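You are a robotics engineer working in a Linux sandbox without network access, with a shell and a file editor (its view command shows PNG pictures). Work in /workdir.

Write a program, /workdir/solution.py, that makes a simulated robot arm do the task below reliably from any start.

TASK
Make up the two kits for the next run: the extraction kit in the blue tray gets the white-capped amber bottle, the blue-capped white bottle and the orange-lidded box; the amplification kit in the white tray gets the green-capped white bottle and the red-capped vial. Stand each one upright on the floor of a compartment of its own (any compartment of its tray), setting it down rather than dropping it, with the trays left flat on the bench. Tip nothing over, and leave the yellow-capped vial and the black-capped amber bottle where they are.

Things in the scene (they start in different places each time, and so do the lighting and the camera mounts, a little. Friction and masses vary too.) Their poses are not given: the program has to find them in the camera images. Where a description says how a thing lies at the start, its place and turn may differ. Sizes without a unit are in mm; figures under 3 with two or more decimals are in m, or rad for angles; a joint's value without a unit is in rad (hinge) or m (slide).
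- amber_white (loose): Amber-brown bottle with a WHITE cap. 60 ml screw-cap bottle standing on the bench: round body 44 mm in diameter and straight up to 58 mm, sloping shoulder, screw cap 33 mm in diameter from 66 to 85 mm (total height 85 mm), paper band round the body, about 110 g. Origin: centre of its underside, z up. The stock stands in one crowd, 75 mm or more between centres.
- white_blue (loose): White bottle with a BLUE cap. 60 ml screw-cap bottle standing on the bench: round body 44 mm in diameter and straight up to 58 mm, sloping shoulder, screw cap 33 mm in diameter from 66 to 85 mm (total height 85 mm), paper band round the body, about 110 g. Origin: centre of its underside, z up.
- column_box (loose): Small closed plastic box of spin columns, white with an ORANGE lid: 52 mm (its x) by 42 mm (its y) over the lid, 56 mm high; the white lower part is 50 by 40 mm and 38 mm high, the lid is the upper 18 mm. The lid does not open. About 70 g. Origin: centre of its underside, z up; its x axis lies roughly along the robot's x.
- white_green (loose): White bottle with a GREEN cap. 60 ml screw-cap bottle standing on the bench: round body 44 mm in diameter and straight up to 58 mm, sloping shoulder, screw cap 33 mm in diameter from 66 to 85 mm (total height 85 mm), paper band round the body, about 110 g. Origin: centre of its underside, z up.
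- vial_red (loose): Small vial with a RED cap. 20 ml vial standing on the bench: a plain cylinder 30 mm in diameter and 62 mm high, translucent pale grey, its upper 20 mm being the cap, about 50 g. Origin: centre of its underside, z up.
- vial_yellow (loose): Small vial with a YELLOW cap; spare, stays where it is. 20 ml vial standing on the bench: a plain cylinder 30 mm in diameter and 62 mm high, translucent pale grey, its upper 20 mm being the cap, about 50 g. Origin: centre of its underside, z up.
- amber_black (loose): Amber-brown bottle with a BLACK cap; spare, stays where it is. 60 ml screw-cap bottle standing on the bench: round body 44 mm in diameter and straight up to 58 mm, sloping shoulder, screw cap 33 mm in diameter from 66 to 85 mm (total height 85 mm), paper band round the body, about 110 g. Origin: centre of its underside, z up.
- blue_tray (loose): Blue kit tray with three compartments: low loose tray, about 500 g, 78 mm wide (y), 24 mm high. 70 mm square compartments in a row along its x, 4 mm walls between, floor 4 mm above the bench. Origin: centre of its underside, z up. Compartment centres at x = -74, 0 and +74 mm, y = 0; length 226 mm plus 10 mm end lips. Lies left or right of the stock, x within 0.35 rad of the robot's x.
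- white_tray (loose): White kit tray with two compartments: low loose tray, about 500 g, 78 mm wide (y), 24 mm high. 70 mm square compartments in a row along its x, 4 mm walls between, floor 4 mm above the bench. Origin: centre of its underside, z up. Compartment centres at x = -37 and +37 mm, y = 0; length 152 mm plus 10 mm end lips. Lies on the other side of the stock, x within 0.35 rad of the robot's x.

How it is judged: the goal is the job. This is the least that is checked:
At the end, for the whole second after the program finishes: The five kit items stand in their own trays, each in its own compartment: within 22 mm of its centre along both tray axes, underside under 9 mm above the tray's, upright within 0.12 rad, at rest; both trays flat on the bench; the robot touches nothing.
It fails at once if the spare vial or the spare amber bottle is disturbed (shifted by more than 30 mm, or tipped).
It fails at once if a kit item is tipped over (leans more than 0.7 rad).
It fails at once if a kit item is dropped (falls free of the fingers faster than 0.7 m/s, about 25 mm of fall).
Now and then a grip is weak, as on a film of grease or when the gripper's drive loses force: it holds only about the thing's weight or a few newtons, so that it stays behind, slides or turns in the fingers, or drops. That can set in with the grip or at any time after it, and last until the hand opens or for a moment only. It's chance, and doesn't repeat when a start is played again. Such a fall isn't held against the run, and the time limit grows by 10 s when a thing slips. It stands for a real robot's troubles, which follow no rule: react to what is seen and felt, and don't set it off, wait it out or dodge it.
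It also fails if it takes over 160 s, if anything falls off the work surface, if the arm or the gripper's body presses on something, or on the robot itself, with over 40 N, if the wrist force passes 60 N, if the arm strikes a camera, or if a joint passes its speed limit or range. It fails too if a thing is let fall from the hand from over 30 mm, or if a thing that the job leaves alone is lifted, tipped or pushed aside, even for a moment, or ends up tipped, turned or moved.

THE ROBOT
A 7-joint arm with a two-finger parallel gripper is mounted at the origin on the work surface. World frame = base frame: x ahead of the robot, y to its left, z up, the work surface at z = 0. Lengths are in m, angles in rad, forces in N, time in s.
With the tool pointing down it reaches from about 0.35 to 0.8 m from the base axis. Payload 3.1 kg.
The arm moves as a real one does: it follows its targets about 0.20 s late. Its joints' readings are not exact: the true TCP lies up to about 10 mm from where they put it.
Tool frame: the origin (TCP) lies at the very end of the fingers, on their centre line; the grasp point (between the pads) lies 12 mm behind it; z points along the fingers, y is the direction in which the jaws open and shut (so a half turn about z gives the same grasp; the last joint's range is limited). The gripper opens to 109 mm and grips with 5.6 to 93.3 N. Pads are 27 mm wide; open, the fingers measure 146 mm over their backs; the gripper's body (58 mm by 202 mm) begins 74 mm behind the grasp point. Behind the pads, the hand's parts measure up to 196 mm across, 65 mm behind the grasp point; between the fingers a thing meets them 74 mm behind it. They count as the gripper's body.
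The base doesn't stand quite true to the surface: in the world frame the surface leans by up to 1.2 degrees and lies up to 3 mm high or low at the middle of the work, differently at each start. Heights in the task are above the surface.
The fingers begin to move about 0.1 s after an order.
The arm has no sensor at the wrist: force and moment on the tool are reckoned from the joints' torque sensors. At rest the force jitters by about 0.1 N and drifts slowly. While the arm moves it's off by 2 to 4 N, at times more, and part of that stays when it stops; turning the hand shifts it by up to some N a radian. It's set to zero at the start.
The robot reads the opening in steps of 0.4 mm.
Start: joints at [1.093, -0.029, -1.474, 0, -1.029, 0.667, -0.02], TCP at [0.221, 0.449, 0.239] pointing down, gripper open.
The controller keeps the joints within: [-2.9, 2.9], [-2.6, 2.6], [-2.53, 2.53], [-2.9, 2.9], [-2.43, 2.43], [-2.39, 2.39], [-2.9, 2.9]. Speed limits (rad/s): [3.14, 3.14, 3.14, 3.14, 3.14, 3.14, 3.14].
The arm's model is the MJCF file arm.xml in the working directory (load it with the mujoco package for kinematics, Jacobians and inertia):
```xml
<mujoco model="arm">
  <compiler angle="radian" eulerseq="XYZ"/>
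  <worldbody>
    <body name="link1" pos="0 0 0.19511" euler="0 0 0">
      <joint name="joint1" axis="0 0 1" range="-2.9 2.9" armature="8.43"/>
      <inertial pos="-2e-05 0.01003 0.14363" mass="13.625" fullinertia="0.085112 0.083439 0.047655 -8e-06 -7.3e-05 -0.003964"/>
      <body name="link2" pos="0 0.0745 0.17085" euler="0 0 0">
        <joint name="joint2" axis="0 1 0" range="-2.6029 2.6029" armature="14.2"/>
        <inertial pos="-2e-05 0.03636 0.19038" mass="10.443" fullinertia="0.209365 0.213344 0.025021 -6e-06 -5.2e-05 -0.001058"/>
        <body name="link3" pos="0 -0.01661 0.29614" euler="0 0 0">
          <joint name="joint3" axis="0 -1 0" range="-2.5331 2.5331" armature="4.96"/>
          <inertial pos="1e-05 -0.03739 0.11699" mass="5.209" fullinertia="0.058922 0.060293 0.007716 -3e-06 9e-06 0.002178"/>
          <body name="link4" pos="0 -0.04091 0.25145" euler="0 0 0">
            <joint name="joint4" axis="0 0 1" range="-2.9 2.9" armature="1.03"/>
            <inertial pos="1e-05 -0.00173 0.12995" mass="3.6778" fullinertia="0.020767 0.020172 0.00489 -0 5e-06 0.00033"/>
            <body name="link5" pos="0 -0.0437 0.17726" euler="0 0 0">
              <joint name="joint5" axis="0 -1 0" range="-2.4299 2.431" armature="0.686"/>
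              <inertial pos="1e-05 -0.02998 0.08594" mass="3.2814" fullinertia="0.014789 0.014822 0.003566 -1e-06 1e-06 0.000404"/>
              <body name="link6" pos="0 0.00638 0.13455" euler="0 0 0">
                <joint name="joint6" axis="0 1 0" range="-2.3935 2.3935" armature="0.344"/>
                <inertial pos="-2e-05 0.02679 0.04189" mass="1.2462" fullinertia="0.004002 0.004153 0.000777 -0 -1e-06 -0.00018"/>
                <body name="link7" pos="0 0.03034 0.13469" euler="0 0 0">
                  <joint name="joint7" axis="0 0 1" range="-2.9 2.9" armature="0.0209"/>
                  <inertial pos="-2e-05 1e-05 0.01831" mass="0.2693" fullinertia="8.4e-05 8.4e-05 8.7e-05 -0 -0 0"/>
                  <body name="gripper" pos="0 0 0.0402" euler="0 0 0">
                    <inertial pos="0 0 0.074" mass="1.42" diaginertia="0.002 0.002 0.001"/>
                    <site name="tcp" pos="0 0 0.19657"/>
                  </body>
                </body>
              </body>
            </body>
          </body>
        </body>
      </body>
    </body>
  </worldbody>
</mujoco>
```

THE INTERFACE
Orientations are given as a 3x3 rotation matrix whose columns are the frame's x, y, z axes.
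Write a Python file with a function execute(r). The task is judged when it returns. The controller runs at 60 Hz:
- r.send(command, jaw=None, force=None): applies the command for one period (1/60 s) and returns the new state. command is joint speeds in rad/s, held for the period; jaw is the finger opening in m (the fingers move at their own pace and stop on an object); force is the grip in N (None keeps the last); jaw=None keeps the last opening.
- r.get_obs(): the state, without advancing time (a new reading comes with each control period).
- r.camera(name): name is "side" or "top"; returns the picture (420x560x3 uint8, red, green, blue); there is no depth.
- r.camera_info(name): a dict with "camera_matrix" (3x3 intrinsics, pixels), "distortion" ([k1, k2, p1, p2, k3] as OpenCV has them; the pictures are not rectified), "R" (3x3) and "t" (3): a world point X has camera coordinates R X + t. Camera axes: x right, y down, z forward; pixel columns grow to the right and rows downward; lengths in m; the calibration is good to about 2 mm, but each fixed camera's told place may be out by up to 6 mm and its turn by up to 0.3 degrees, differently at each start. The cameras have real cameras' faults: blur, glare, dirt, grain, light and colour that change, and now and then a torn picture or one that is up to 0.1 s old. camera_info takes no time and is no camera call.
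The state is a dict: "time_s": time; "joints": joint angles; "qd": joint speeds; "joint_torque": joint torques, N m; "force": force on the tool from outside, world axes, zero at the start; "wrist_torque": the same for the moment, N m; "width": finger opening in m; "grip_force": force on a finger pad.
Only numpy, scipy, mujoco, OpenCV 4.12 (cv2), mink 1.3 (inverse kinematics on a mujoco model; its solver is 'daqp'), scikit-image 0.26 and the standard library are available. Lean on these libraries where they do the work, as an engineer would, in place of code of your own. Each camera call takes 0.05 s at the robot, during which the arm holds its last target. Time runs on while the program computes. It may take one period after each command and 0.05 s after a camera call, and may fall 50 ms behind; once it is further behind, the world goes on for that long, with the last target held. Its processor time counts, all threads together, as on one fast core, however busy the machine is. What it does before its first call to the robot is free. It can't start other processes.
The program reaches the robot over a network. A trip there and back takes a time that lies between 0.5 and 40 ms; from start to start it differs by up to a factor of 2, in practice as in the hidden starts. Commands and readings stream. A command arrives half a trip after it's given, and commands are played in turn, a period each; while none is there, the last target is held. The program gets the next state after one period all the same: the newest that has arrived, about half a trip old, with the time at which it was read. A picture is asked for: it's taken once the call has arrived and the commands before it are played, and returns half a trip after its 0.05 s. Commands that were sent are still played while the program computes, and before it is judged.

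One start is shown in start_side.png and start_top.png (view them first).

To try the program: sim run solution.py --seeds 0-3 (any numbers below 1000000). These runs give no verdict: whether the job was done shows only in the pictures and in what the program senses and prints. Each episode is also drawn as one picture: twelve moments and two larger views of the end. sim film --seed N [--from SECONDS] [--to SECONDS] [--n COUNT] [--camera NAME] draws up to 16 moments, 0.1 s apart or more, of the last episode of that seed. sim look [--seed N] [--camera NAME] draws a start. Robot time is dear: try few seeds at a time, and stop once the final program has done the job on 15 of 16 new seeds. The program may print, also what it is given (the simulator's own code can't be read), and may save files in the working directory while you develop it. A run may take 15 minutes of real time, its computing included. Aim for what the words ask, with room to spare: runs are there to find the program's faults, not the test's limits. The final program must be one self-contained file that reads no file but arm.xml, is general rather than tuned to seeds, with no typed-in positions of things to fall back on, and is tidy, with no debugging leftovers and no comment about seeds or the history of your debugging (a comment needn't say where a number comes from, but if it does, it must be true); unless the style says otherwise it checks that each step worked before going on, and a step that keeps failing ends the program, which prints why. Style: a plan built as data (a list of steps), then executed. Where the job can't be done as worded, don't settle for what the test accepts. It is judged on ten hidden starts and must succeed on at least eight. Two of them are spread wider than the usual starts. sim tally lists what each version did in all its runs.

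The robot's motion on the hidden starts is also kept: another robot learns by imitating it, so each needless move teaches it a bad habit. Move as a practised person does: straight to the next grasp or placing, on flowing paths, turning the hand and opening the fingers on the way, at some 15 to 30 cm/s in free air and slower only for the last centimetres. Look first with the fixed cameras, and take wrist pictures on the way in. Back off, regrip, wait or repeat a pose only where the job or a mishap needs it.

View /workdir/start_side.png

View /workdir/start_top.png

```bash
cd /workdir; ls -la; sim --help; sim run --help; sim look --help; sim film --help; nproc; python -V
```

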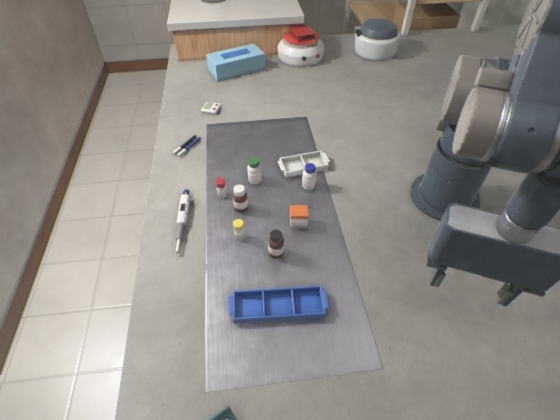

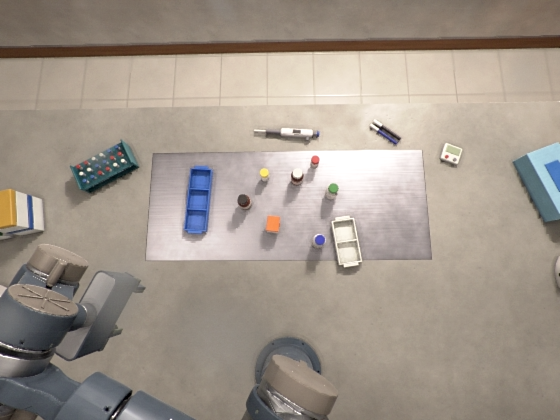

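```text
total 548
drwxr-xr-x  3 agent agent   4096 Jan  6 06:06 .
drwxr-xr-x 23 root  root    4096 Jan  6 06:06 ..
-rw-r--r--  1 agent agent   2431 Jan  1  1970 arm.xml
drwxr-xr-x  2 agent agent   4096 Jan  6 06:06 pics
-rw-r--r--  1 agent agent 255908 Jan  1  1970 start_side.png
-rw-r--r--  1 agent agent 285658 Jan  1  1970 start_top.png
usage: sim [-h] {run,look,film,tally} ...

positional arguments:
  {run,look,film,tally}

options:
  -h, --help            show this help message and exit
usage: sim run [-h] [--seeds SEEDS] [--film] program

positional arguments:
  program

options:
  -h, --help     show this help message and exit
  --seeds SEEDS
  --film
usage: sim look [-h] [--seed SEED] [--camera CAMERA]

options:
  -h, --help       show this help message and exit
  --seed SEED
  --camera CAMERA
usage: sim film [-h] [--seed SEED] [--from START] [--to STOP] [--n N]
                [--camera CAMERA]

options:
  -h, --help       show this help message and exit
  --seed SEED
  --from START
  --to STOP
  --n N
  --camera CAMERA
4
Python 3.13.15
```

```bash
cd /workdir; sim look --seed 1; sim look --seed 2 --camera top; ls -la pics; sim tally; cat arm.xml | tail -20
```

```text
picture: /workdir/pics/look_1.png
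picture: /workdir/pics/look_2.png
total 624
drwxr-xr-x 2 agent agent   4096 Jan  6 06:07 .
drwxr-xr-x 3 agent agent   4096 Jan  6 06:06 ..
-rw-r--r-- 1 agent agent 256733 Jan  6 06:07 look_1.png
-rw-r--r-- 1 agent agent 370349 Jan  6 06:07 look_2.png
no runs yet
              <inertial pos="1e-05 -0.02998 0.08594" mass="3.2814" fullinertia="0.014789 0.014822 0.003566 -1e-06 1e-06 0.000404"/>
              <body name="link6" pos="0 0.00638 0.13455" euler="0 0 0">
                <joint name="joint6" axis="0 1 0" range="-2.3935 2.3935" armature="0.344"/>
                <inertial pos="-2e-05 0.02679 0.04189" mass="1.2462" fullinertia="0.004002 0.004153 0.000777 -0 -1e-06 -0.00018"/>
                <body name="link7" pos="0 0.03034 0.13469" euler="0 0 0">
                  <joint name="joint7" axis="0 0 1" range="-2.9 2.9" armature="0.0209"/>
                  <inertial pos="-2e-05 1e-05 0.01831" mass="0.2693" fullinertia="8.4e-05 8.4e-05 8.7e-05 -0 -0 0"/>
                  <body name="gripper" pos="0 0 0.0402" euler="0 0 0">
                    <inertial pos="0 0 0.074" mass="1.42" diaginertia="0.002 0.002 0.001"/>
                    <site name="tcp" pos="0 0 0.19657"/>
                  </body>
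                </body>
              </body>
            </body>
          </body>
        </body>
      </body>
    </body>
  </worldbody>
</mujoco>
```

View /workdir/pics/look_1.png

View /workdir/pics/look_2.png

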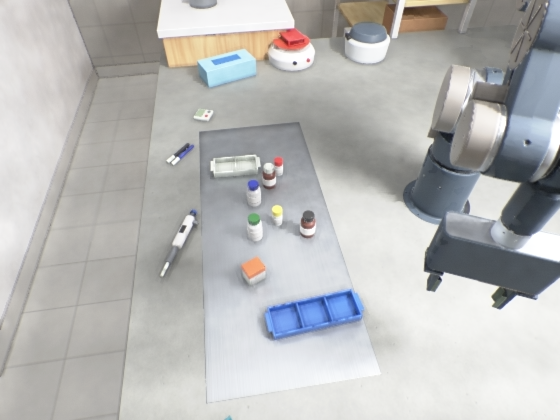

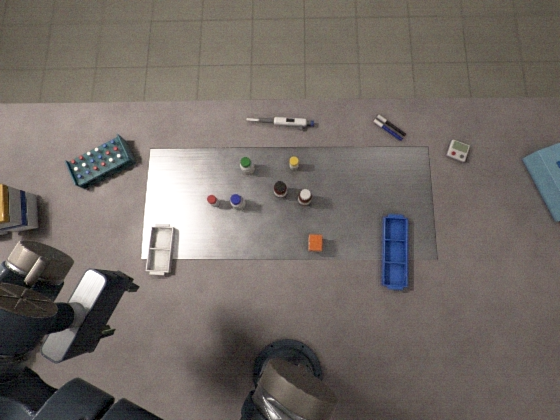

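```bash
cd /workdir; mkdir -p data dev; cat > dev/capture.py <<'E'
import numpy as np, pickle, time, os
def execute(r):
    d={'info':{c:r.camera_info(c) for c in('top','side')},'obs':r.get_obs(),'top':[],'side':[]}
    for i in range(4):
        for c in('top','side'): d[c].append(r.camera(c))
    d['obs2']=r.get_obs()
    n=0
    while True:
        try:
            f=open(f'/workdir/data/cap_{n:03d}.pkl','xb');break
        except FileExistsError: n+=1
    pickle.dump(d,f);f.close()
    print('saved',n, d['obs2']['time_s'])
    if n==0: print(d['info'],d['obs'])
E
time sim run dev/capture.py --seeds 0-3; ls data pics
```

```text
seed 0: ran (1.71 s)
  peaks (forces smoothed over 0.04 s; joint_speed as a share of its limit): {'wrist_N': 0.62, 'joint_speed': 0.0}
  printed:
    saved 3 0.4083
seed 1: ran (1.71 s)
  peaks (forces smoothed over 0.04 s; joint_speed as a share of its limit): {'wrist_N': 0.66, 'joint_speed': 0.0}
  printed:
    saved 1 0.4083
seed 2: ran (1.71 s)
  peaks (forces smoothed over 0.04 s; joint_speed as a share of its limit): {'wrist_N': 0.62, 'joint_speed': 0.0}
  printed:
    saved 0 0.4083
    {'top': {'camera_matrix': array([[341.29375,   0.     , 281.18875],
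           [  0.     , 340.9525 , 210.34875],
           [  0.     ,   0.     ,   1.     ]]), 'distortion': array([-5.334e-02,  6.130e-02,  9.000e-05,  2.300e-04, -2.032e-02]), 'R': array([[ 0.00242786, -0.99900253, -0.04458766],
           [-0.9810583 ,  0.00625706, -0.19361165],
           [ 0.19369751,  0.04421315, -0.98006452]]), 't': array([0.01969835, 0.52070424, 1.07158744])}, 'side': {'camera_matrix': array([[379.93375,   0.     , 279.43   ],
           [  0.     , 379.435  , 208.17   ],
           [  0.     ,   0.     ,   1.     ]]), 'distortion': array([-0.05131,  0.06301, -0.00028,  0.00131, -0.0217 ]), 'R': array([[-0.99440581,  0.10523025,  0.00914732],
           [ 0.07332029,  0.75000462, -0.65735622],
           [-0.0760343 , -0.65300816, -0.75352447]]), 't': array([ 0.52604489, -0.01103589,  1.22819243])}} {'time_s': 0.0, 'joints': array([ 1.09300880e+00, -2.17897655e-02, -1.48628082e+00,  1.40827181e-03,
           -1.03150073e+00,  6.66988793e-01, -1.99975081e-02]), 'qd': array([ 0.00217884, -0.00443483,  0.00824127, -0.00254682,  0.00316252,
           -0.00189373,  0.00035495]), 'joint_torque': array([-5.81126438e-03, -5.00691652e+01,  4.92559001e+01, -2.71674114e+00,
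            3.38789472e+00,  7.66337233e-02, -1.40998125e-03]), 'force': array([0., 0., 0.]), 'wrist_torque': array([ 0.00122459,  0.00638875, -0.00347955]), 'grip_force': 0.0, 'width': 0.109296}
seed 3: ran (1.71 s)
  peaks (forces smoothed over 0.04 s; joint_speed as a share of its limit): {'wrist_N': 0.05, 'joint_speed': 0.0}
  printed:
    saved 2 0.4083
4 run
data:
cap_000.pkl
cap_001.pkl
cap_002.pkl
cap_003.pkl

pics:
look_1.png
look_2.png

real	0m12.499s
user	0m0.061s
sys	0m0.027s
```

```bash
cd /workdir; mv data/cap_003.pkl data/s0.pkl; mv data/cap_001.pkl data/s1.pkl; mv data/cap_000.pkl data/s2.pkl; mv data/cap_002.pkl data/s3.pkl
sed -i '/if n==0/d' dev/capture.py
sim run dev/capture.py --seeds 4-23 > dev/cap.log; cat > dev/ren.py <<'E'
import re,os,sys
t=open('dev/cap.log').read()
for s,n in re.findall(r'seed (\d+):.*?saved (\d+)',t,re.S): os.rename(f'data/cap_{int(n):03d}.pkl',f'data/s{s}.pkl')
E
python dev/ren.py; ls data
cat > dev/mont.py <<'E'
import pickle,cv2,numpy as np
for k in range(2):
  for c,(x0,x1,y0,y1) in (('top',(120,460,120,310)),('side',(150,400,100,390))):
    ims=[]
    for s in range(12*k,12*k+12):
        d=pickle.load(open(f'data/s{s}.pkl','rb'))
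        im=cv2.resize(d[c][0][y0:y1,x0:x1,::-1],None,fx=1.7,fy=1.7,interpolation=cv2.INTER_CUBIC)
        cv2.putText(im,str(s),(5,20),0,.7,(0,0,255),2);ims.append(im)
    n=3 if c=='top' else 4
    cv2.imwrite(f'pics/m_{c}{k}.png',np.vstack([np.hstack(ims[i:i+n]) for i in range(0,12,n)]))
for s in range(24):
    d=pickle.load(open(f'data/s{s}.pkl','rb'))
    print(s,[(-(i['R'].T@i['t'])).round(3) for i in d['info'].values()], d['obs2']['time_s'])
E
python dev/mont.py
```

View /workdir/pics/m_top0.png

View /workdir/pics/m_side0.png

View /workdir/pics/m_top1.png

View /workdir/pics/m_side1.png

```text
s0.pkl
s1.pkl
s10.pkl
s11.pkl
s12.pkl
s13.pkl
s14.pkl
s15.pkl
s16.pkl
s17.pkl
s18.pkl
s19.pkl
s2.pkl
s20.pkl
s21.pkl
s22.pkl
s23.pkl
s3.pkl
s4.pkl
s5.pkl
s6.pkl
s7.pkl
s8.pkl
s9.pkl
0 [array([ 0.311, -0.02 ,  1.173]), array([0.619, 0.749, 0.91 ])] 0.4083
1 [array([0.329, 0.015, 1.156]), array([0.65 , 0.758, 0.892])] 0.4083
2 [array([ 0.303, -0.031,  1.152]), array([0.617, 0.755, 0.913])] 0.4083
3 [array([ 0.313, -0.027,  1.179]), array([0.618, 0.764, 0.897])] 0.4083
4 [array([ 0.339, -0.01 ,  1.181]), array([0.624, 0.77 , 0.894])] 0.4083
5 [array([ 0.314, -0.027,  1.182]), array([0.625, 0.74 , 0.925])] 0.4083
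6 [array([ 0.322, -0.006,  1.156]), array([0.633, 0.78 , 0.889])] 0.4083
7 [array([ 0.285, -0.026,  1.159]), array([0.604, 0.739, 0.907])] 0.4083
8 [array([0.318, 0.009, 1.187]), array([0.652, 0.778, 0.891])] 0.4083
9 [array([ 0.34 , -0.004,  1.171]), array([0.623, 0.787, 0.89 ])] 0.4083
10 [array([ 0.322, -0.023,  1.178]), array([0.642, 0.776, 0.898])] 0.4083
11 [array([3.140e-01, 1.000e-03, 1.184e+00]), array([0.629, 0.749, 0.898])] 0.4083
12 [array([0.303, 0.017, 1.156]), array([0.625, 0.791, 0.908])] 0.4083
13 [array([ 0.347, -0.003,  1.184]), array([0.653, 0.755, 0.908])] 0.4083
14 [array([0.328, 0.017, 1.16 ]), array([0.604, 0.757, 0.903])] 0.4083
15 [array([ 0.335, -0.037,  1.176]), array([0.636, 0.749, 0.904])] 0.4083
16 [array([3.020e-01, 1.000e-03, 1.156e+00]), array([0.619, 0.786, 0.876])] 0.4083
17 [array([0.309, 0.003, 1.181]), array([0.635, 0.75 , 0.894])] 0.4083
18 [array([ 0.321, -0.005,  1.169]), array([0.606, 0.762, 0.885])] 0.4083
19 [array([ 0.317, -0.018,  1.175]), array([0.62 , 0.75 , 0.903])] 0.4083
20 [array([0.294, 0.025, 1.192]), array([0.617, 0.764, 0.868])] 0.4083
21 [array([0.357, 0.017, 1.196]), array([0.634, 0.782, 0.864])] 0.4083
22 [array([ 0.314, -0.009,  1.165]), array([0.629, 0.765, 0.887])] 0.4083
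23 [array([ 0.308, -0.01 ,  1.159]), array([0.64 , 0.76 , 0.889])] 0.4083
```

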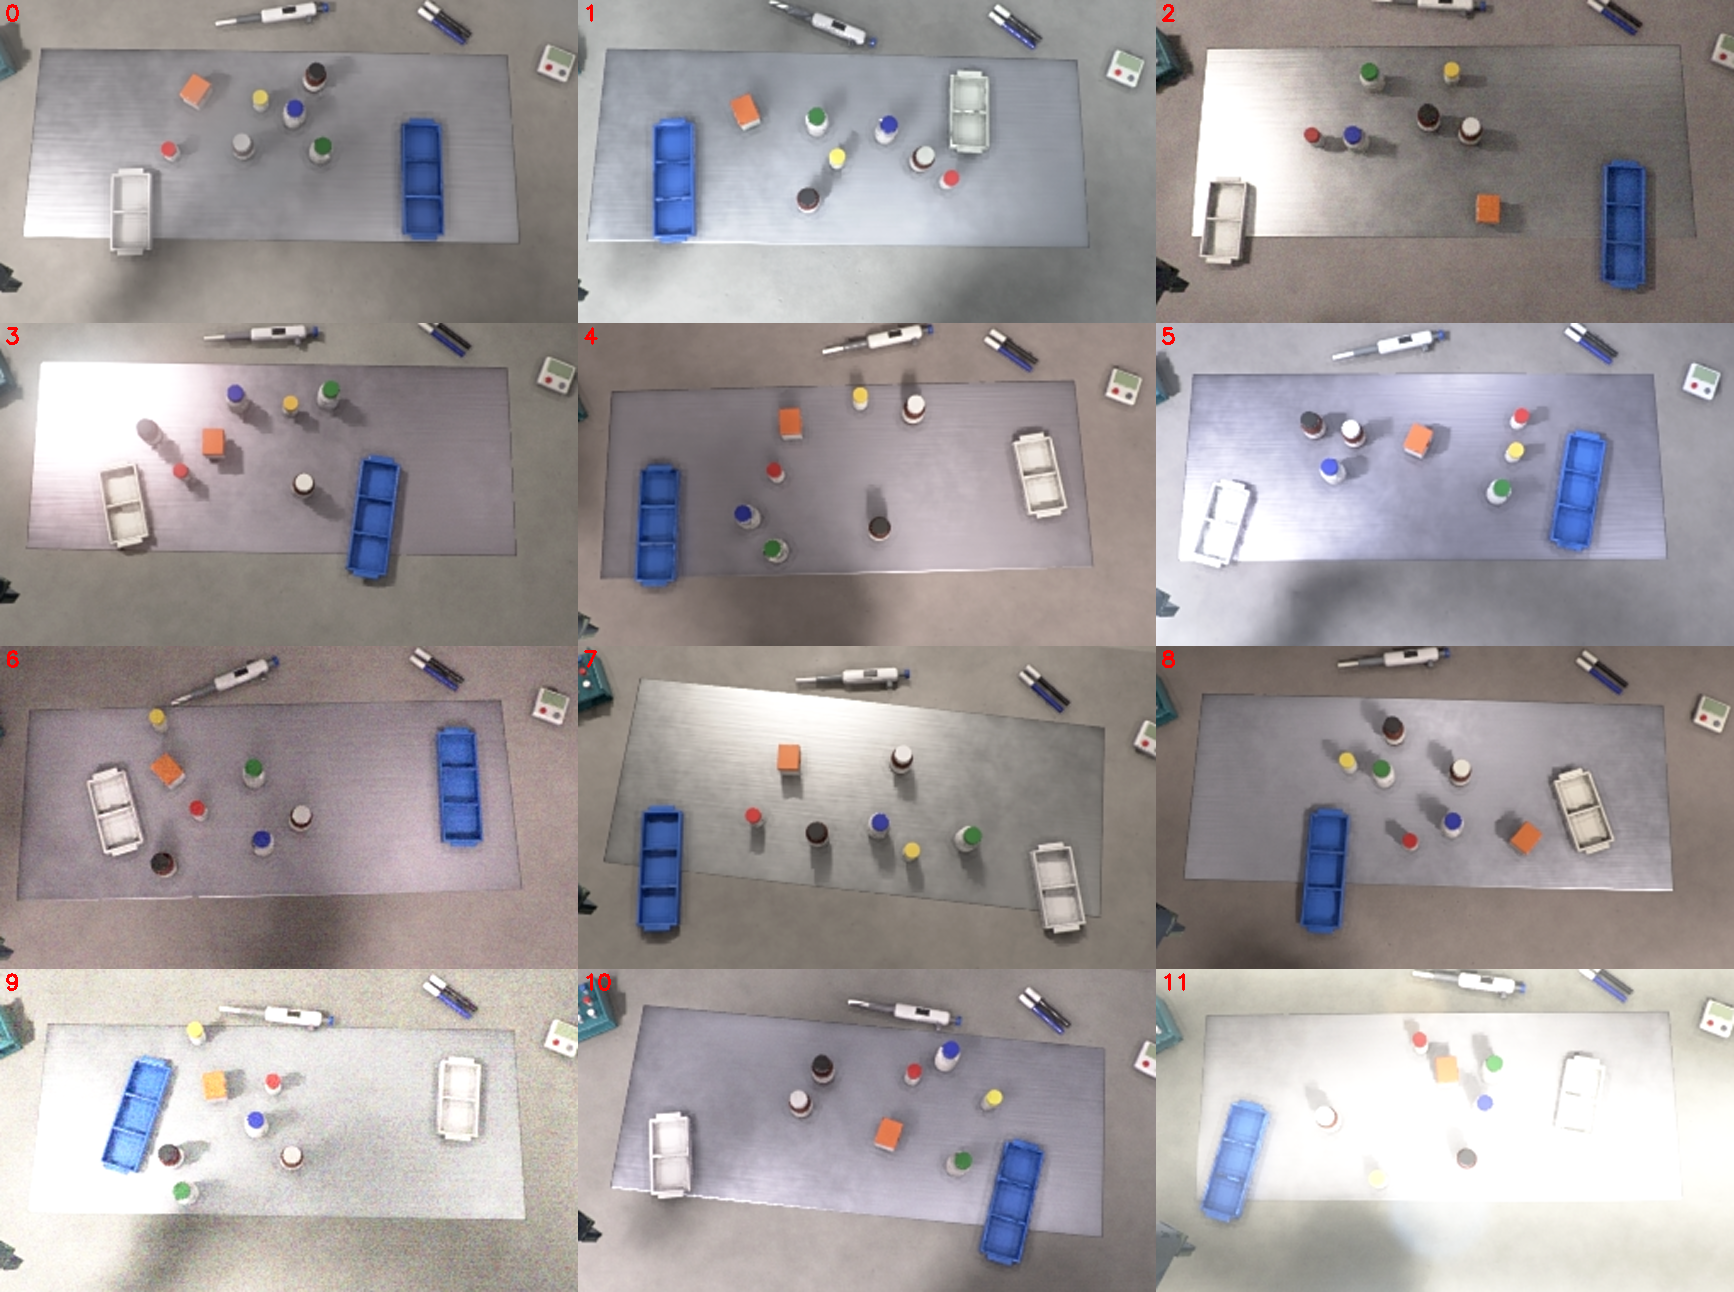

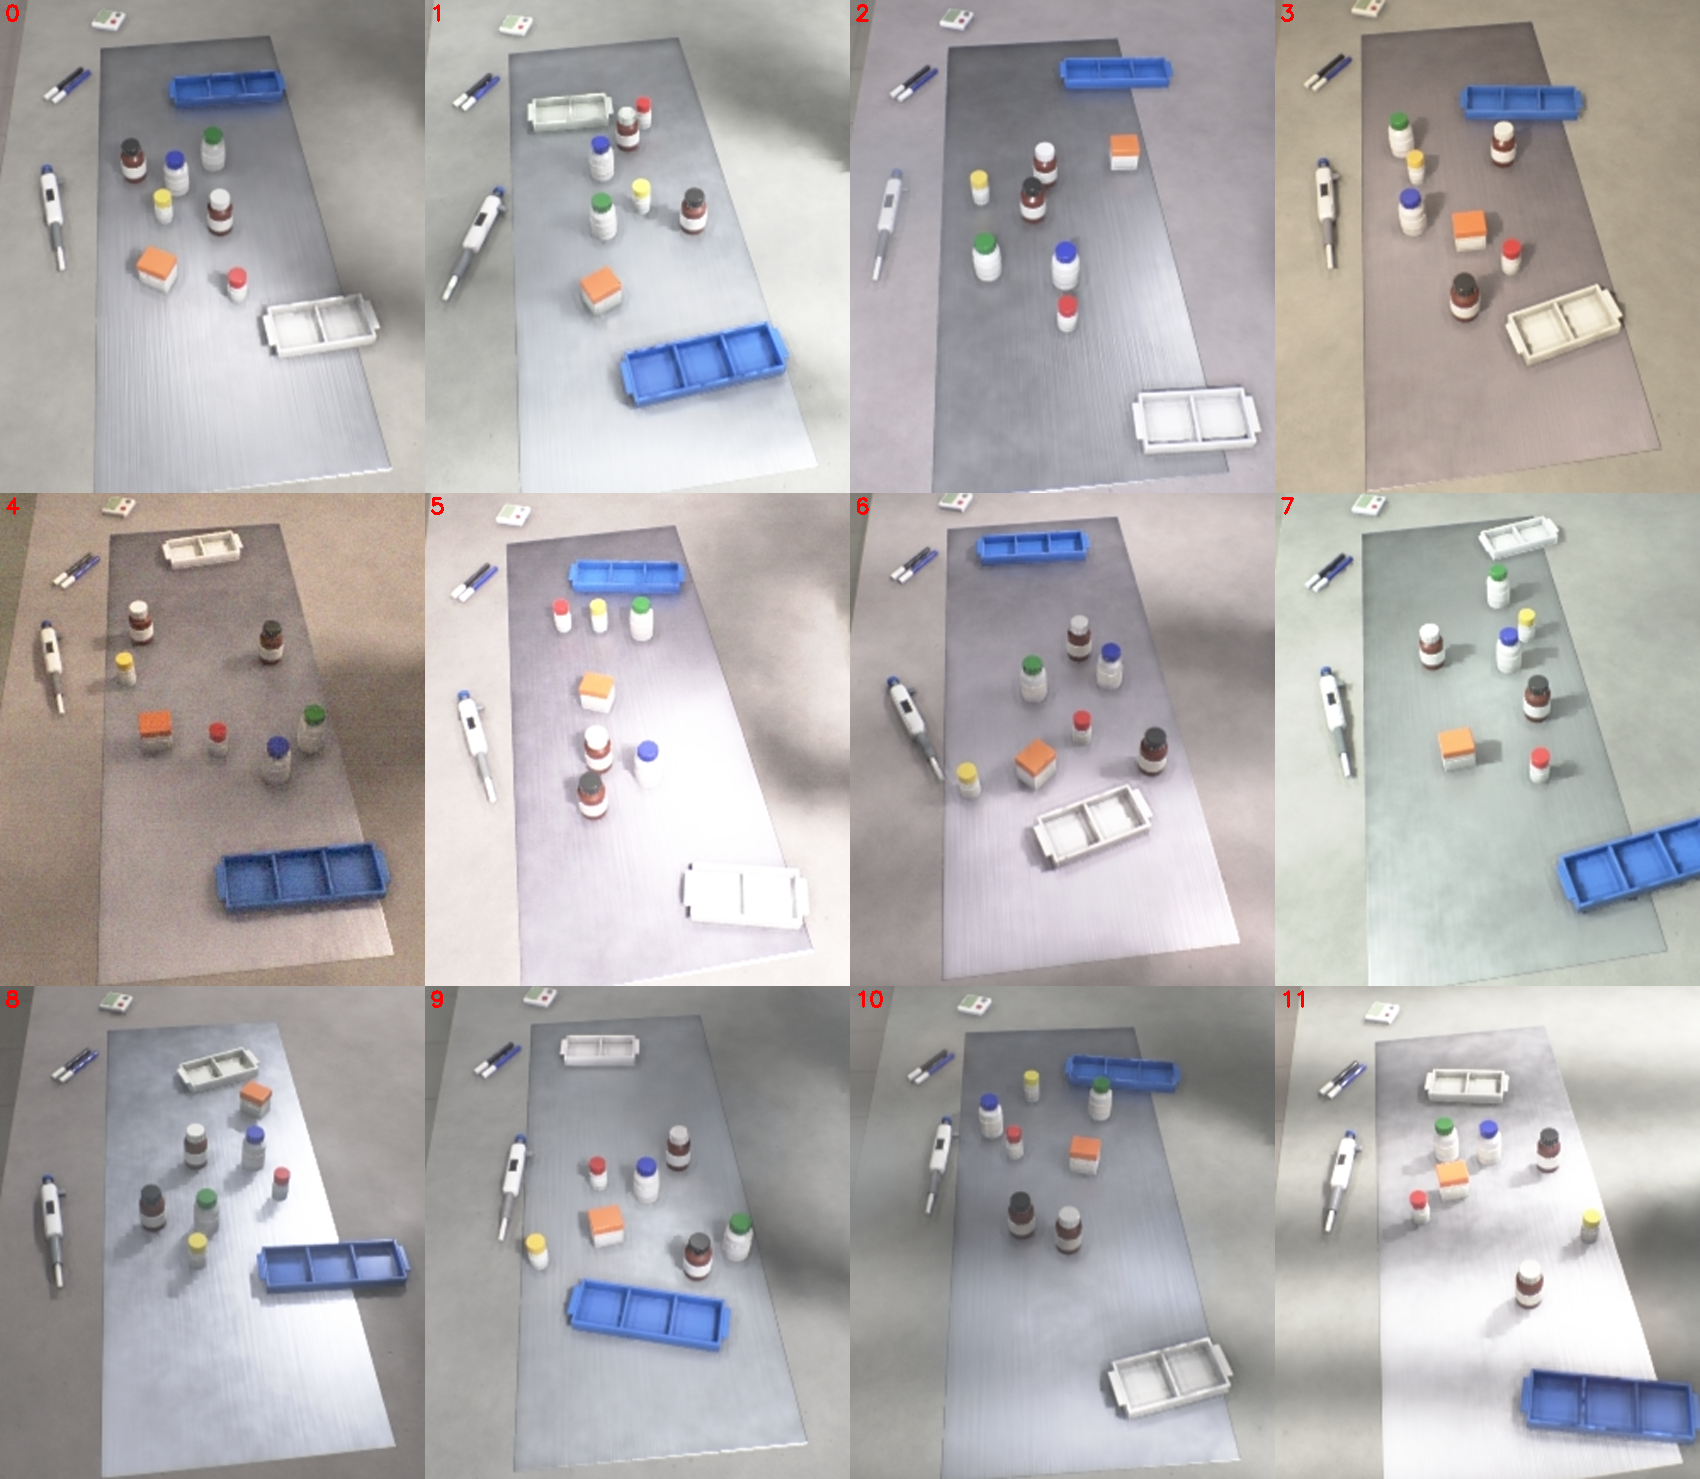

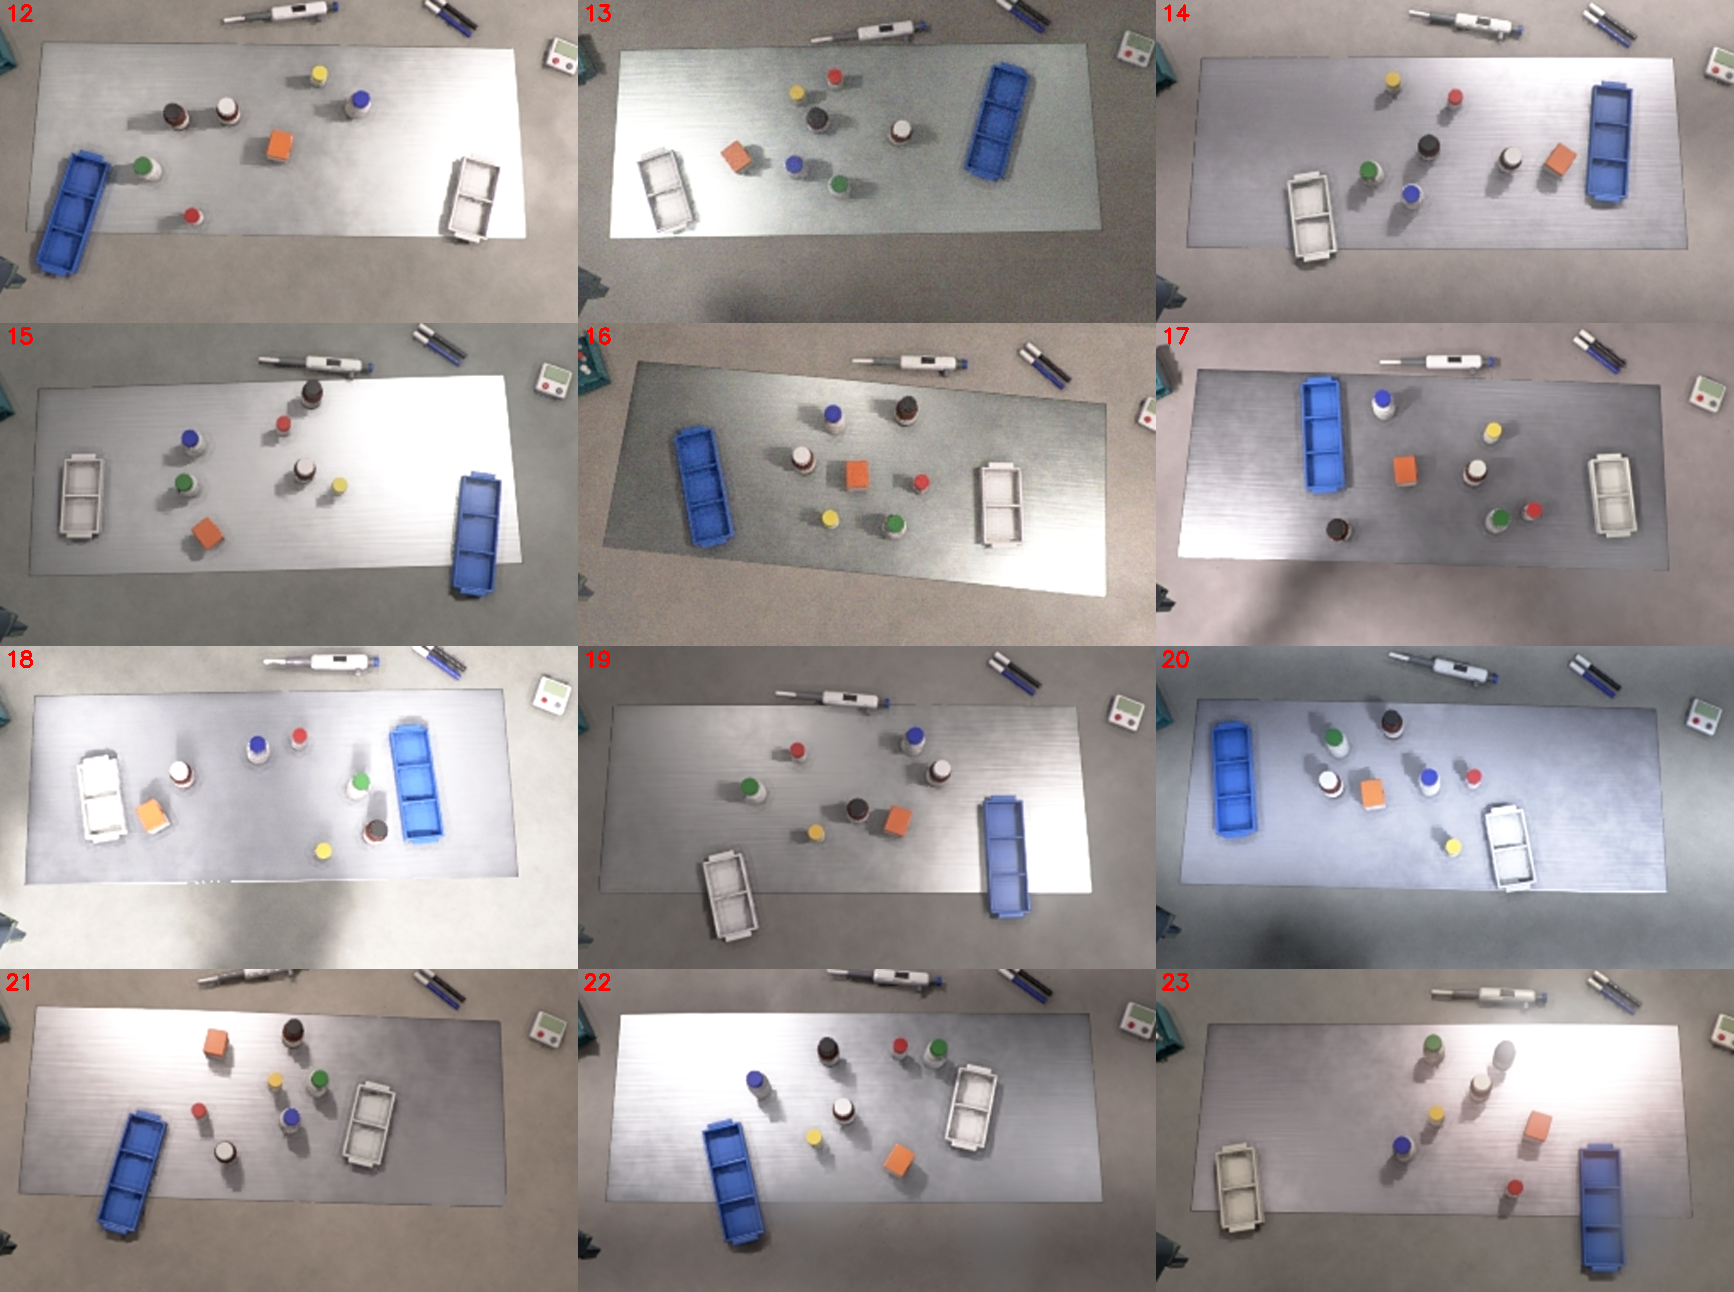

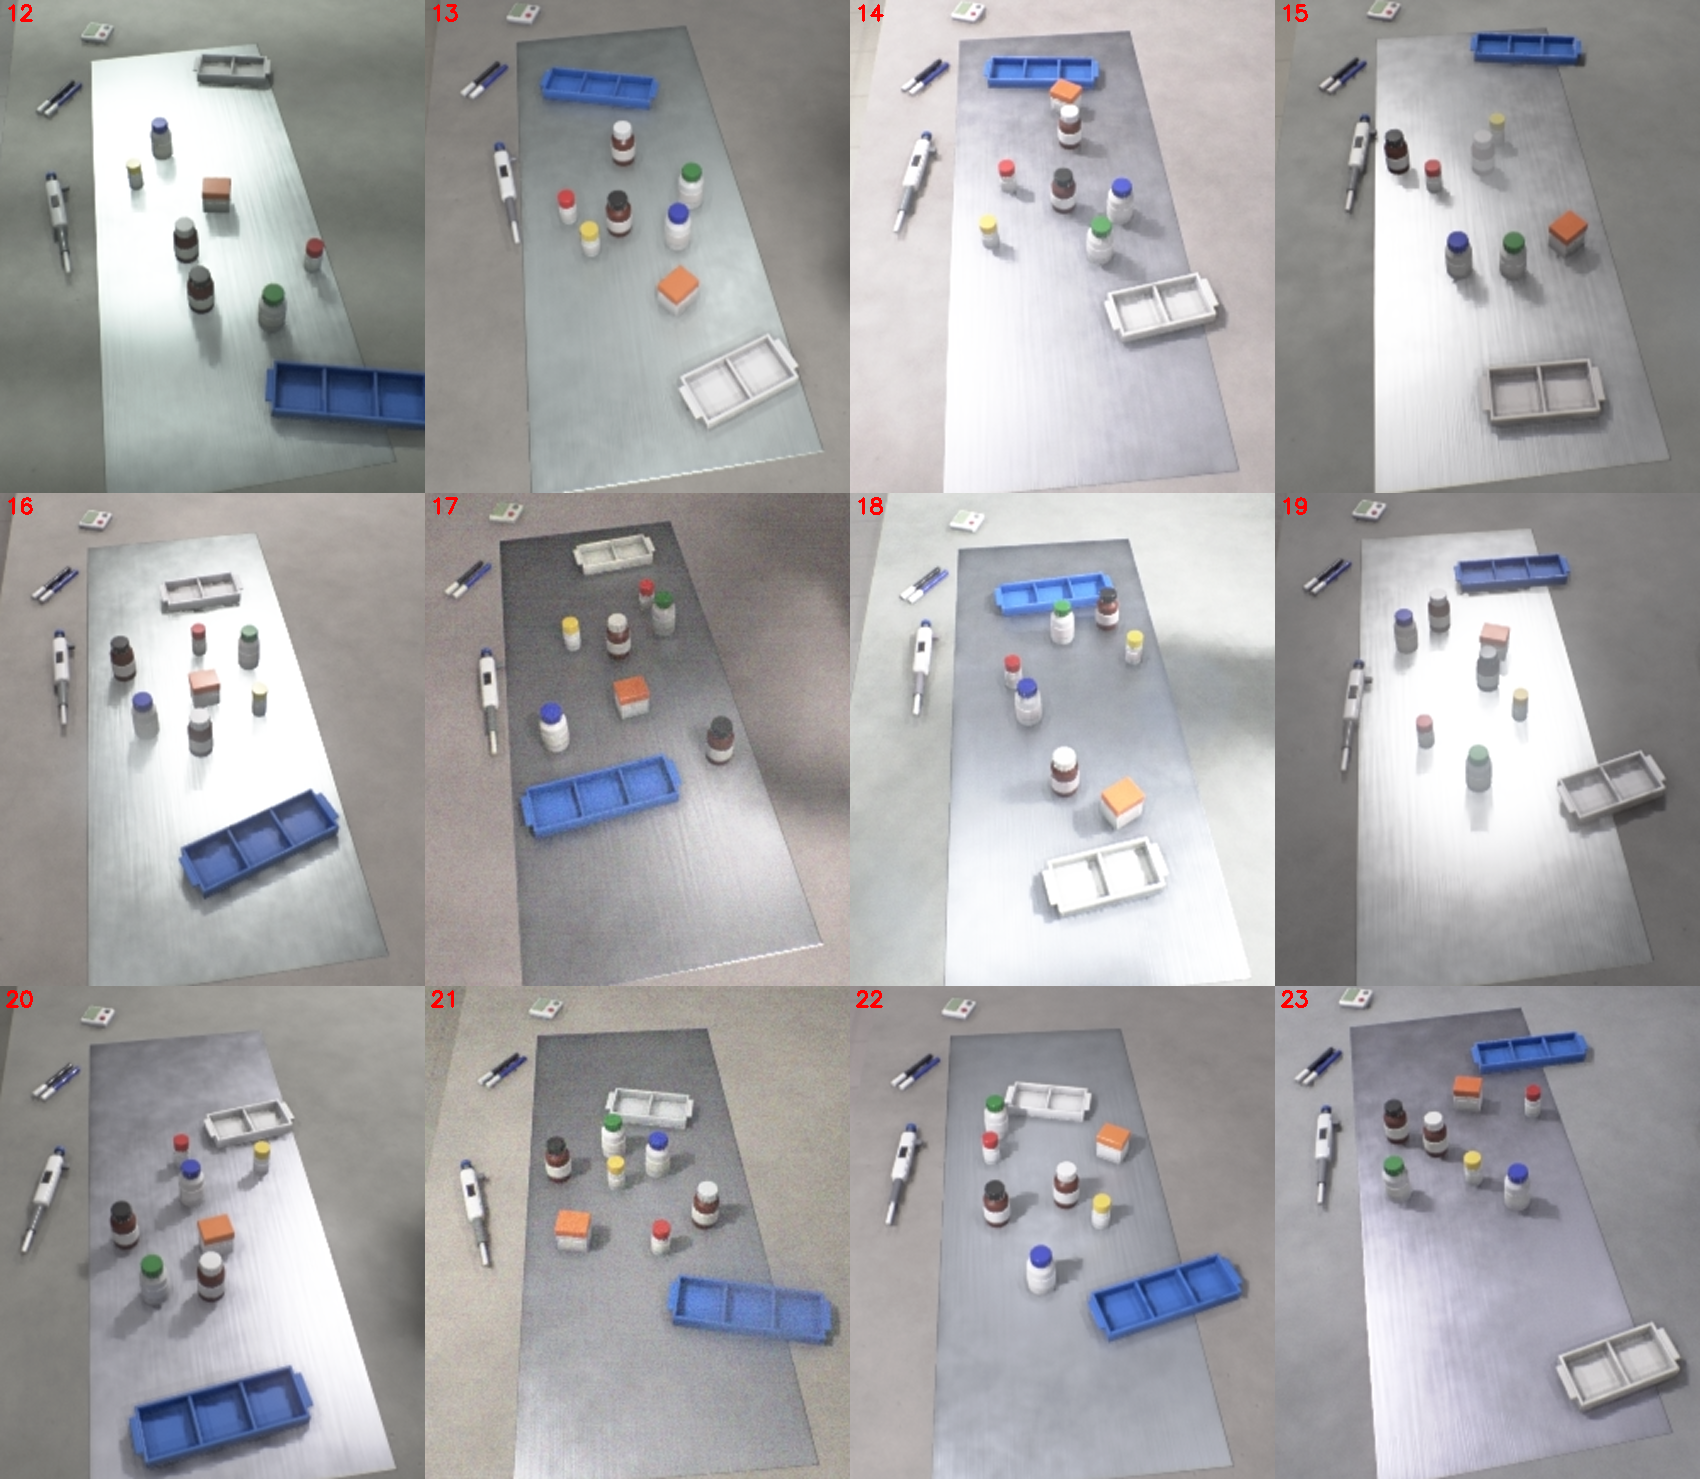

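```bash
cd /workdir; cat > dev/z.py <<'E'
import pickle,cv2,numpy as np
def L(s,c): return np.mean(pickle.load(open(f'data/s{s}.pkl','rb'))[c],0).astype(np.uint8)[...,::-1]
def Z(im,x,y,w,h,k): return cv2.resize(im[y:y+h,x:x+w],None,fx=k,fy=k,interpolation=cv2.INTER_CUBIC)
a=np.hstack([Z(L(13,'side'),215,160,170,200,5),Z(L(13,'side'),390,160,170,200,5)])
b=np.hstack([Z(L(14,'top'),180,150,240,140,5),Z(L(14,'top'),50,240,100,140,5)])
cv2.imwrite('pics/z.png',np.vstack([a,b]))
for s in range(24):
    d=pickle.load(open(f'data/s{s}.pkl','rb'))
    print(s,[[round(float(np.abs(d[c][i].astype(float)-np.median(d[c],0)).mean()),1) for i in range(4)] for c in('top','side')],[[round(float(d[c][i].mean())) for i in range(4)] for c in('top','side')], d['obs']['joints'].round(3))
E
python dev/z.py
```

View /workdir/pics/z.png

```text
0 [[0.2, 0.2, 0.2, 0.2], [0.4, 0.4, 0.4, 6.4]] [[135, 135, 135, 135], [155, 155, 155, 161]] [ 1.093e+00 -2.200e-02 -1.486e+00  1.000e-03 -1.032e+00  6.670e-01
 -2.000e-02]
1 [[0.3, 0.3, 0.3, 0.3], [2.3, 5.9, 2.3, 20.3]] [[162, 162, 162, 162], [184, 190, 183, 163]] [ 1.093e+00 -2.200e-02 -1.486e+00  1.000e-03 -1.032e+00  6.670e-01
 -2.000e-02]
2 [[3.1, 2.5, 2.5, 3.0], [1.7, 15.4, 12.3, 1.7]] [[109, 109, 110, 110], [155, 169, 141, 152]] [ 1.093e+00 -2.200e-02 -1.486e+00  1.000e-03 -1.032e+00  6.670e-01
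 -2.000e-02]
3 [[0.7, 0.6, 0.6, 0.7], [4.8, 4.8, 9.1, 24.0]] [[121, 121, 121, 121], [145, 135, 149, 116]] [ 1.093e+00 -2.200e-02 -1.475e+00  1.000e-03 -1.032e+00  6.670e-01
 -2.000e-02]
4 [[4.5, 2.8, 2.8, 4.4], [5.5, 3.0, 3.0, 3.3]] [[120, 121, 121, 121], [134, 128, 128, 128]] [ 1.093 -0.022 -1.475  0.002 -1.032  0.667 -0.02 ]
5 [[0.2, 0.1, 0.1, 0.2], [0.9, 0.8, 0.8, 0.9]] [[161, 161, 161, 161], [205, 205, 205, 205]] [ 1.093e+00 -2.200e-02 -1.486e+00  1.000e-03 -1.031e+00  6.670e-01
 -2.000e-02]
6 [[4.3, 3.4, 3.4, 4.3], [5.6, 3.4, 6.0, 14.5]] [[124, 124, 124, 123], [152, 152, 151, 169]] [ 1.093 -0.022 -1.475  0.002 -1.032  0.667 -0.02 ]
7 [[0.7, 0.4, 0.4, 0.7], [12.9, 10.3, 16.5, 12.2]] [[120, 120, 120, 120], [175, 152, 146, 175]] [ 1.093e+00 -2.200e-02 -1.486e+00  1.000e-03 -1.031e+00  6.670e-01
 -2.000e-02]
8 [[6.1, 3.7, 3.8, 6.0], [10.5, 15.1, 12.4, 10.5]] [[106, 106, 106, 106], [128, 123, 151, 149]] [ 1.093e+00 -2.200e-02 -1.486e+00  1.000e-03 -1.032e+00  6.670e-01
 -2.000e-02]
9 [[4.1, 4.1, 4.1, 4.1], [6.7, 3.6, 3.6, 10.9]] [[196, 195, 196, 195], [152, 155, 162, 170]] [ 1.093 -0.022 -1.475  0.002 -1.032  0.667 -0.02 ]
10 [[0.8, 0.8, 0.8, 0.8], [7.4, 36.6, 12.9, 6.3]] [[144, 144, 144, 144], [146, 183, 133, 145]] [ 1.093 -0.022 -1.475  0.002 -1.032  0.667 -0.02 ]
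11 [[16.0, 10.7, 10.6, 16.4], [19.8, 13.1, 14.6, 20.2]] [[217, 216, 215, 216], [177, 176, 192, 178]] [ 1.093e+00 -2.200e-02 -1.486e+00  1.000e-03 -1.032e+00  6.670e-01
 -2.000e-02]
12 [[0.7, 0.7, 0.7, 0.7], [8.1, 21.6, 6.2, 6.6]] [[136, 136, 136, 136], [116, 91, 117, 117]] [ 1.093e+00 -2.200e-02 -1.486e+00  1.000e-03 -1.032e+00  6.670e-01
 -2.000e-02]
13 [[2.3, 2.3, 2.3, 2.3], [0.4, 0.4, 0.4, 20.4]] [[106, 106, 106, 106], [129, 129, 129, 108]] [ 1.093 -0.022 -1.475  0.002 -1.032  0.667 -0.02 ]
14 [[13.4, 8.4, 8.5, 13.1], [1.4, 1.0, 1.0, 1.4]] [[126, 125, 126, 127], [174, 174, 174, 174]] [ 1.093e+00 -2.200e-02 -1.486e+00  1.000e-03 -1.032e+00  6.670e-01
 -2.000e-02]
15 [[0.5, 0.5, 0.5, 0.5], [1.7, 1.4, 3.0, 1.9]] [[116, 116, 116, 116], [122, 122, 118, 122]] [ 1.093e+00 -2.200e-02 -1.486e+00  1.000e-03 -1.031e+00  6.670e-01
 -2.000e-02]
16 [[2.1, 2.1, 2.1, 2.1], [0.6, 0.6, 0.6, 3.4]] [[133, 133, 133, 133], [133, 133, 133, 137]] [ 1.093e+00 -2.200e-02 -1.475e+00  1.000e-03 -1.032e+00  6.670e-01
 -2.000e-02]
17 [[4.1, 2.6, 2.6, 4.1], [12.8, 3.0, 2.7, 3.1]] [[138, 138, 138, 138], [139, 153, 153, 153]] [ 1.093e+00 -2.200e-02 -1.475e+00  1.000e-03 -1.032e+00  6.670e-01
 -2.000e-02]
18 [[0.7, 0.7, 0.7, 0.7], [0.8, 31.7, 0.8, 0.8]] [[194, 194, 194, 194], [194, 227, 194, 194]] [ 1.093e+00 -2.200e-02 -1.486e+00  1.000e-03 -1.032e+00  6.670e-01
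 -2.000e-02]
19 [[0.2, 0.2, 0.2, 0.2], [4.3, 4.8, 4.5, 4.5]] [[112, 112, 112, 112], [118, 119, 109, 109]] [ 1.093e+00 -2.200e-02 -1.475e+00  1.000e-03 -1.032e+00  6.670e-01
 -2.000e-02]
20 [[21.4, 14.3, 13.9, 22.7], [0.4, 23.9, 0.4, 0.4]] [[134, 131, 129, 130], [121, 97, 121, 121]] [ 1.093e+00 -2.200e-02 -1.486e+00  1.000e-03 -1.032e+00  6.670e-01
 -2.000e-02]
21 [[0.9, 0.6, 0.6, 0.9], [2.8, 2.9, 38.0, 2.9]] [[117, 116, 116, 116], [144, 143, 183, 143]] [ 1.093 -0.022 -1.475  0.002 -1.032  0.667 -0.02 ]
22 [[14.0, 9.1, 9.1, 14.3], [1.0, 13.8, 0.8, 0.8]] [[119, 118, 115, 115], [143, 129, 144, 143]] [ 1.093e+00 -2.200e-02 -1.475e+00  1.000e-03 -1.032e+00  6.670e-01
 -2.000e-02]
23 [[0.2, 0.2, 0.2, 0.2], [9.3, 5.0, 1.0, 1.0]] [[104, 104, 104, 104], [133, 147, 142, 142]] [ 1.093e+00 -2.200e-02 -1.486e+00  1.000e-03 -1.032e+00  6.670e-01
 -2.000e-02]
```

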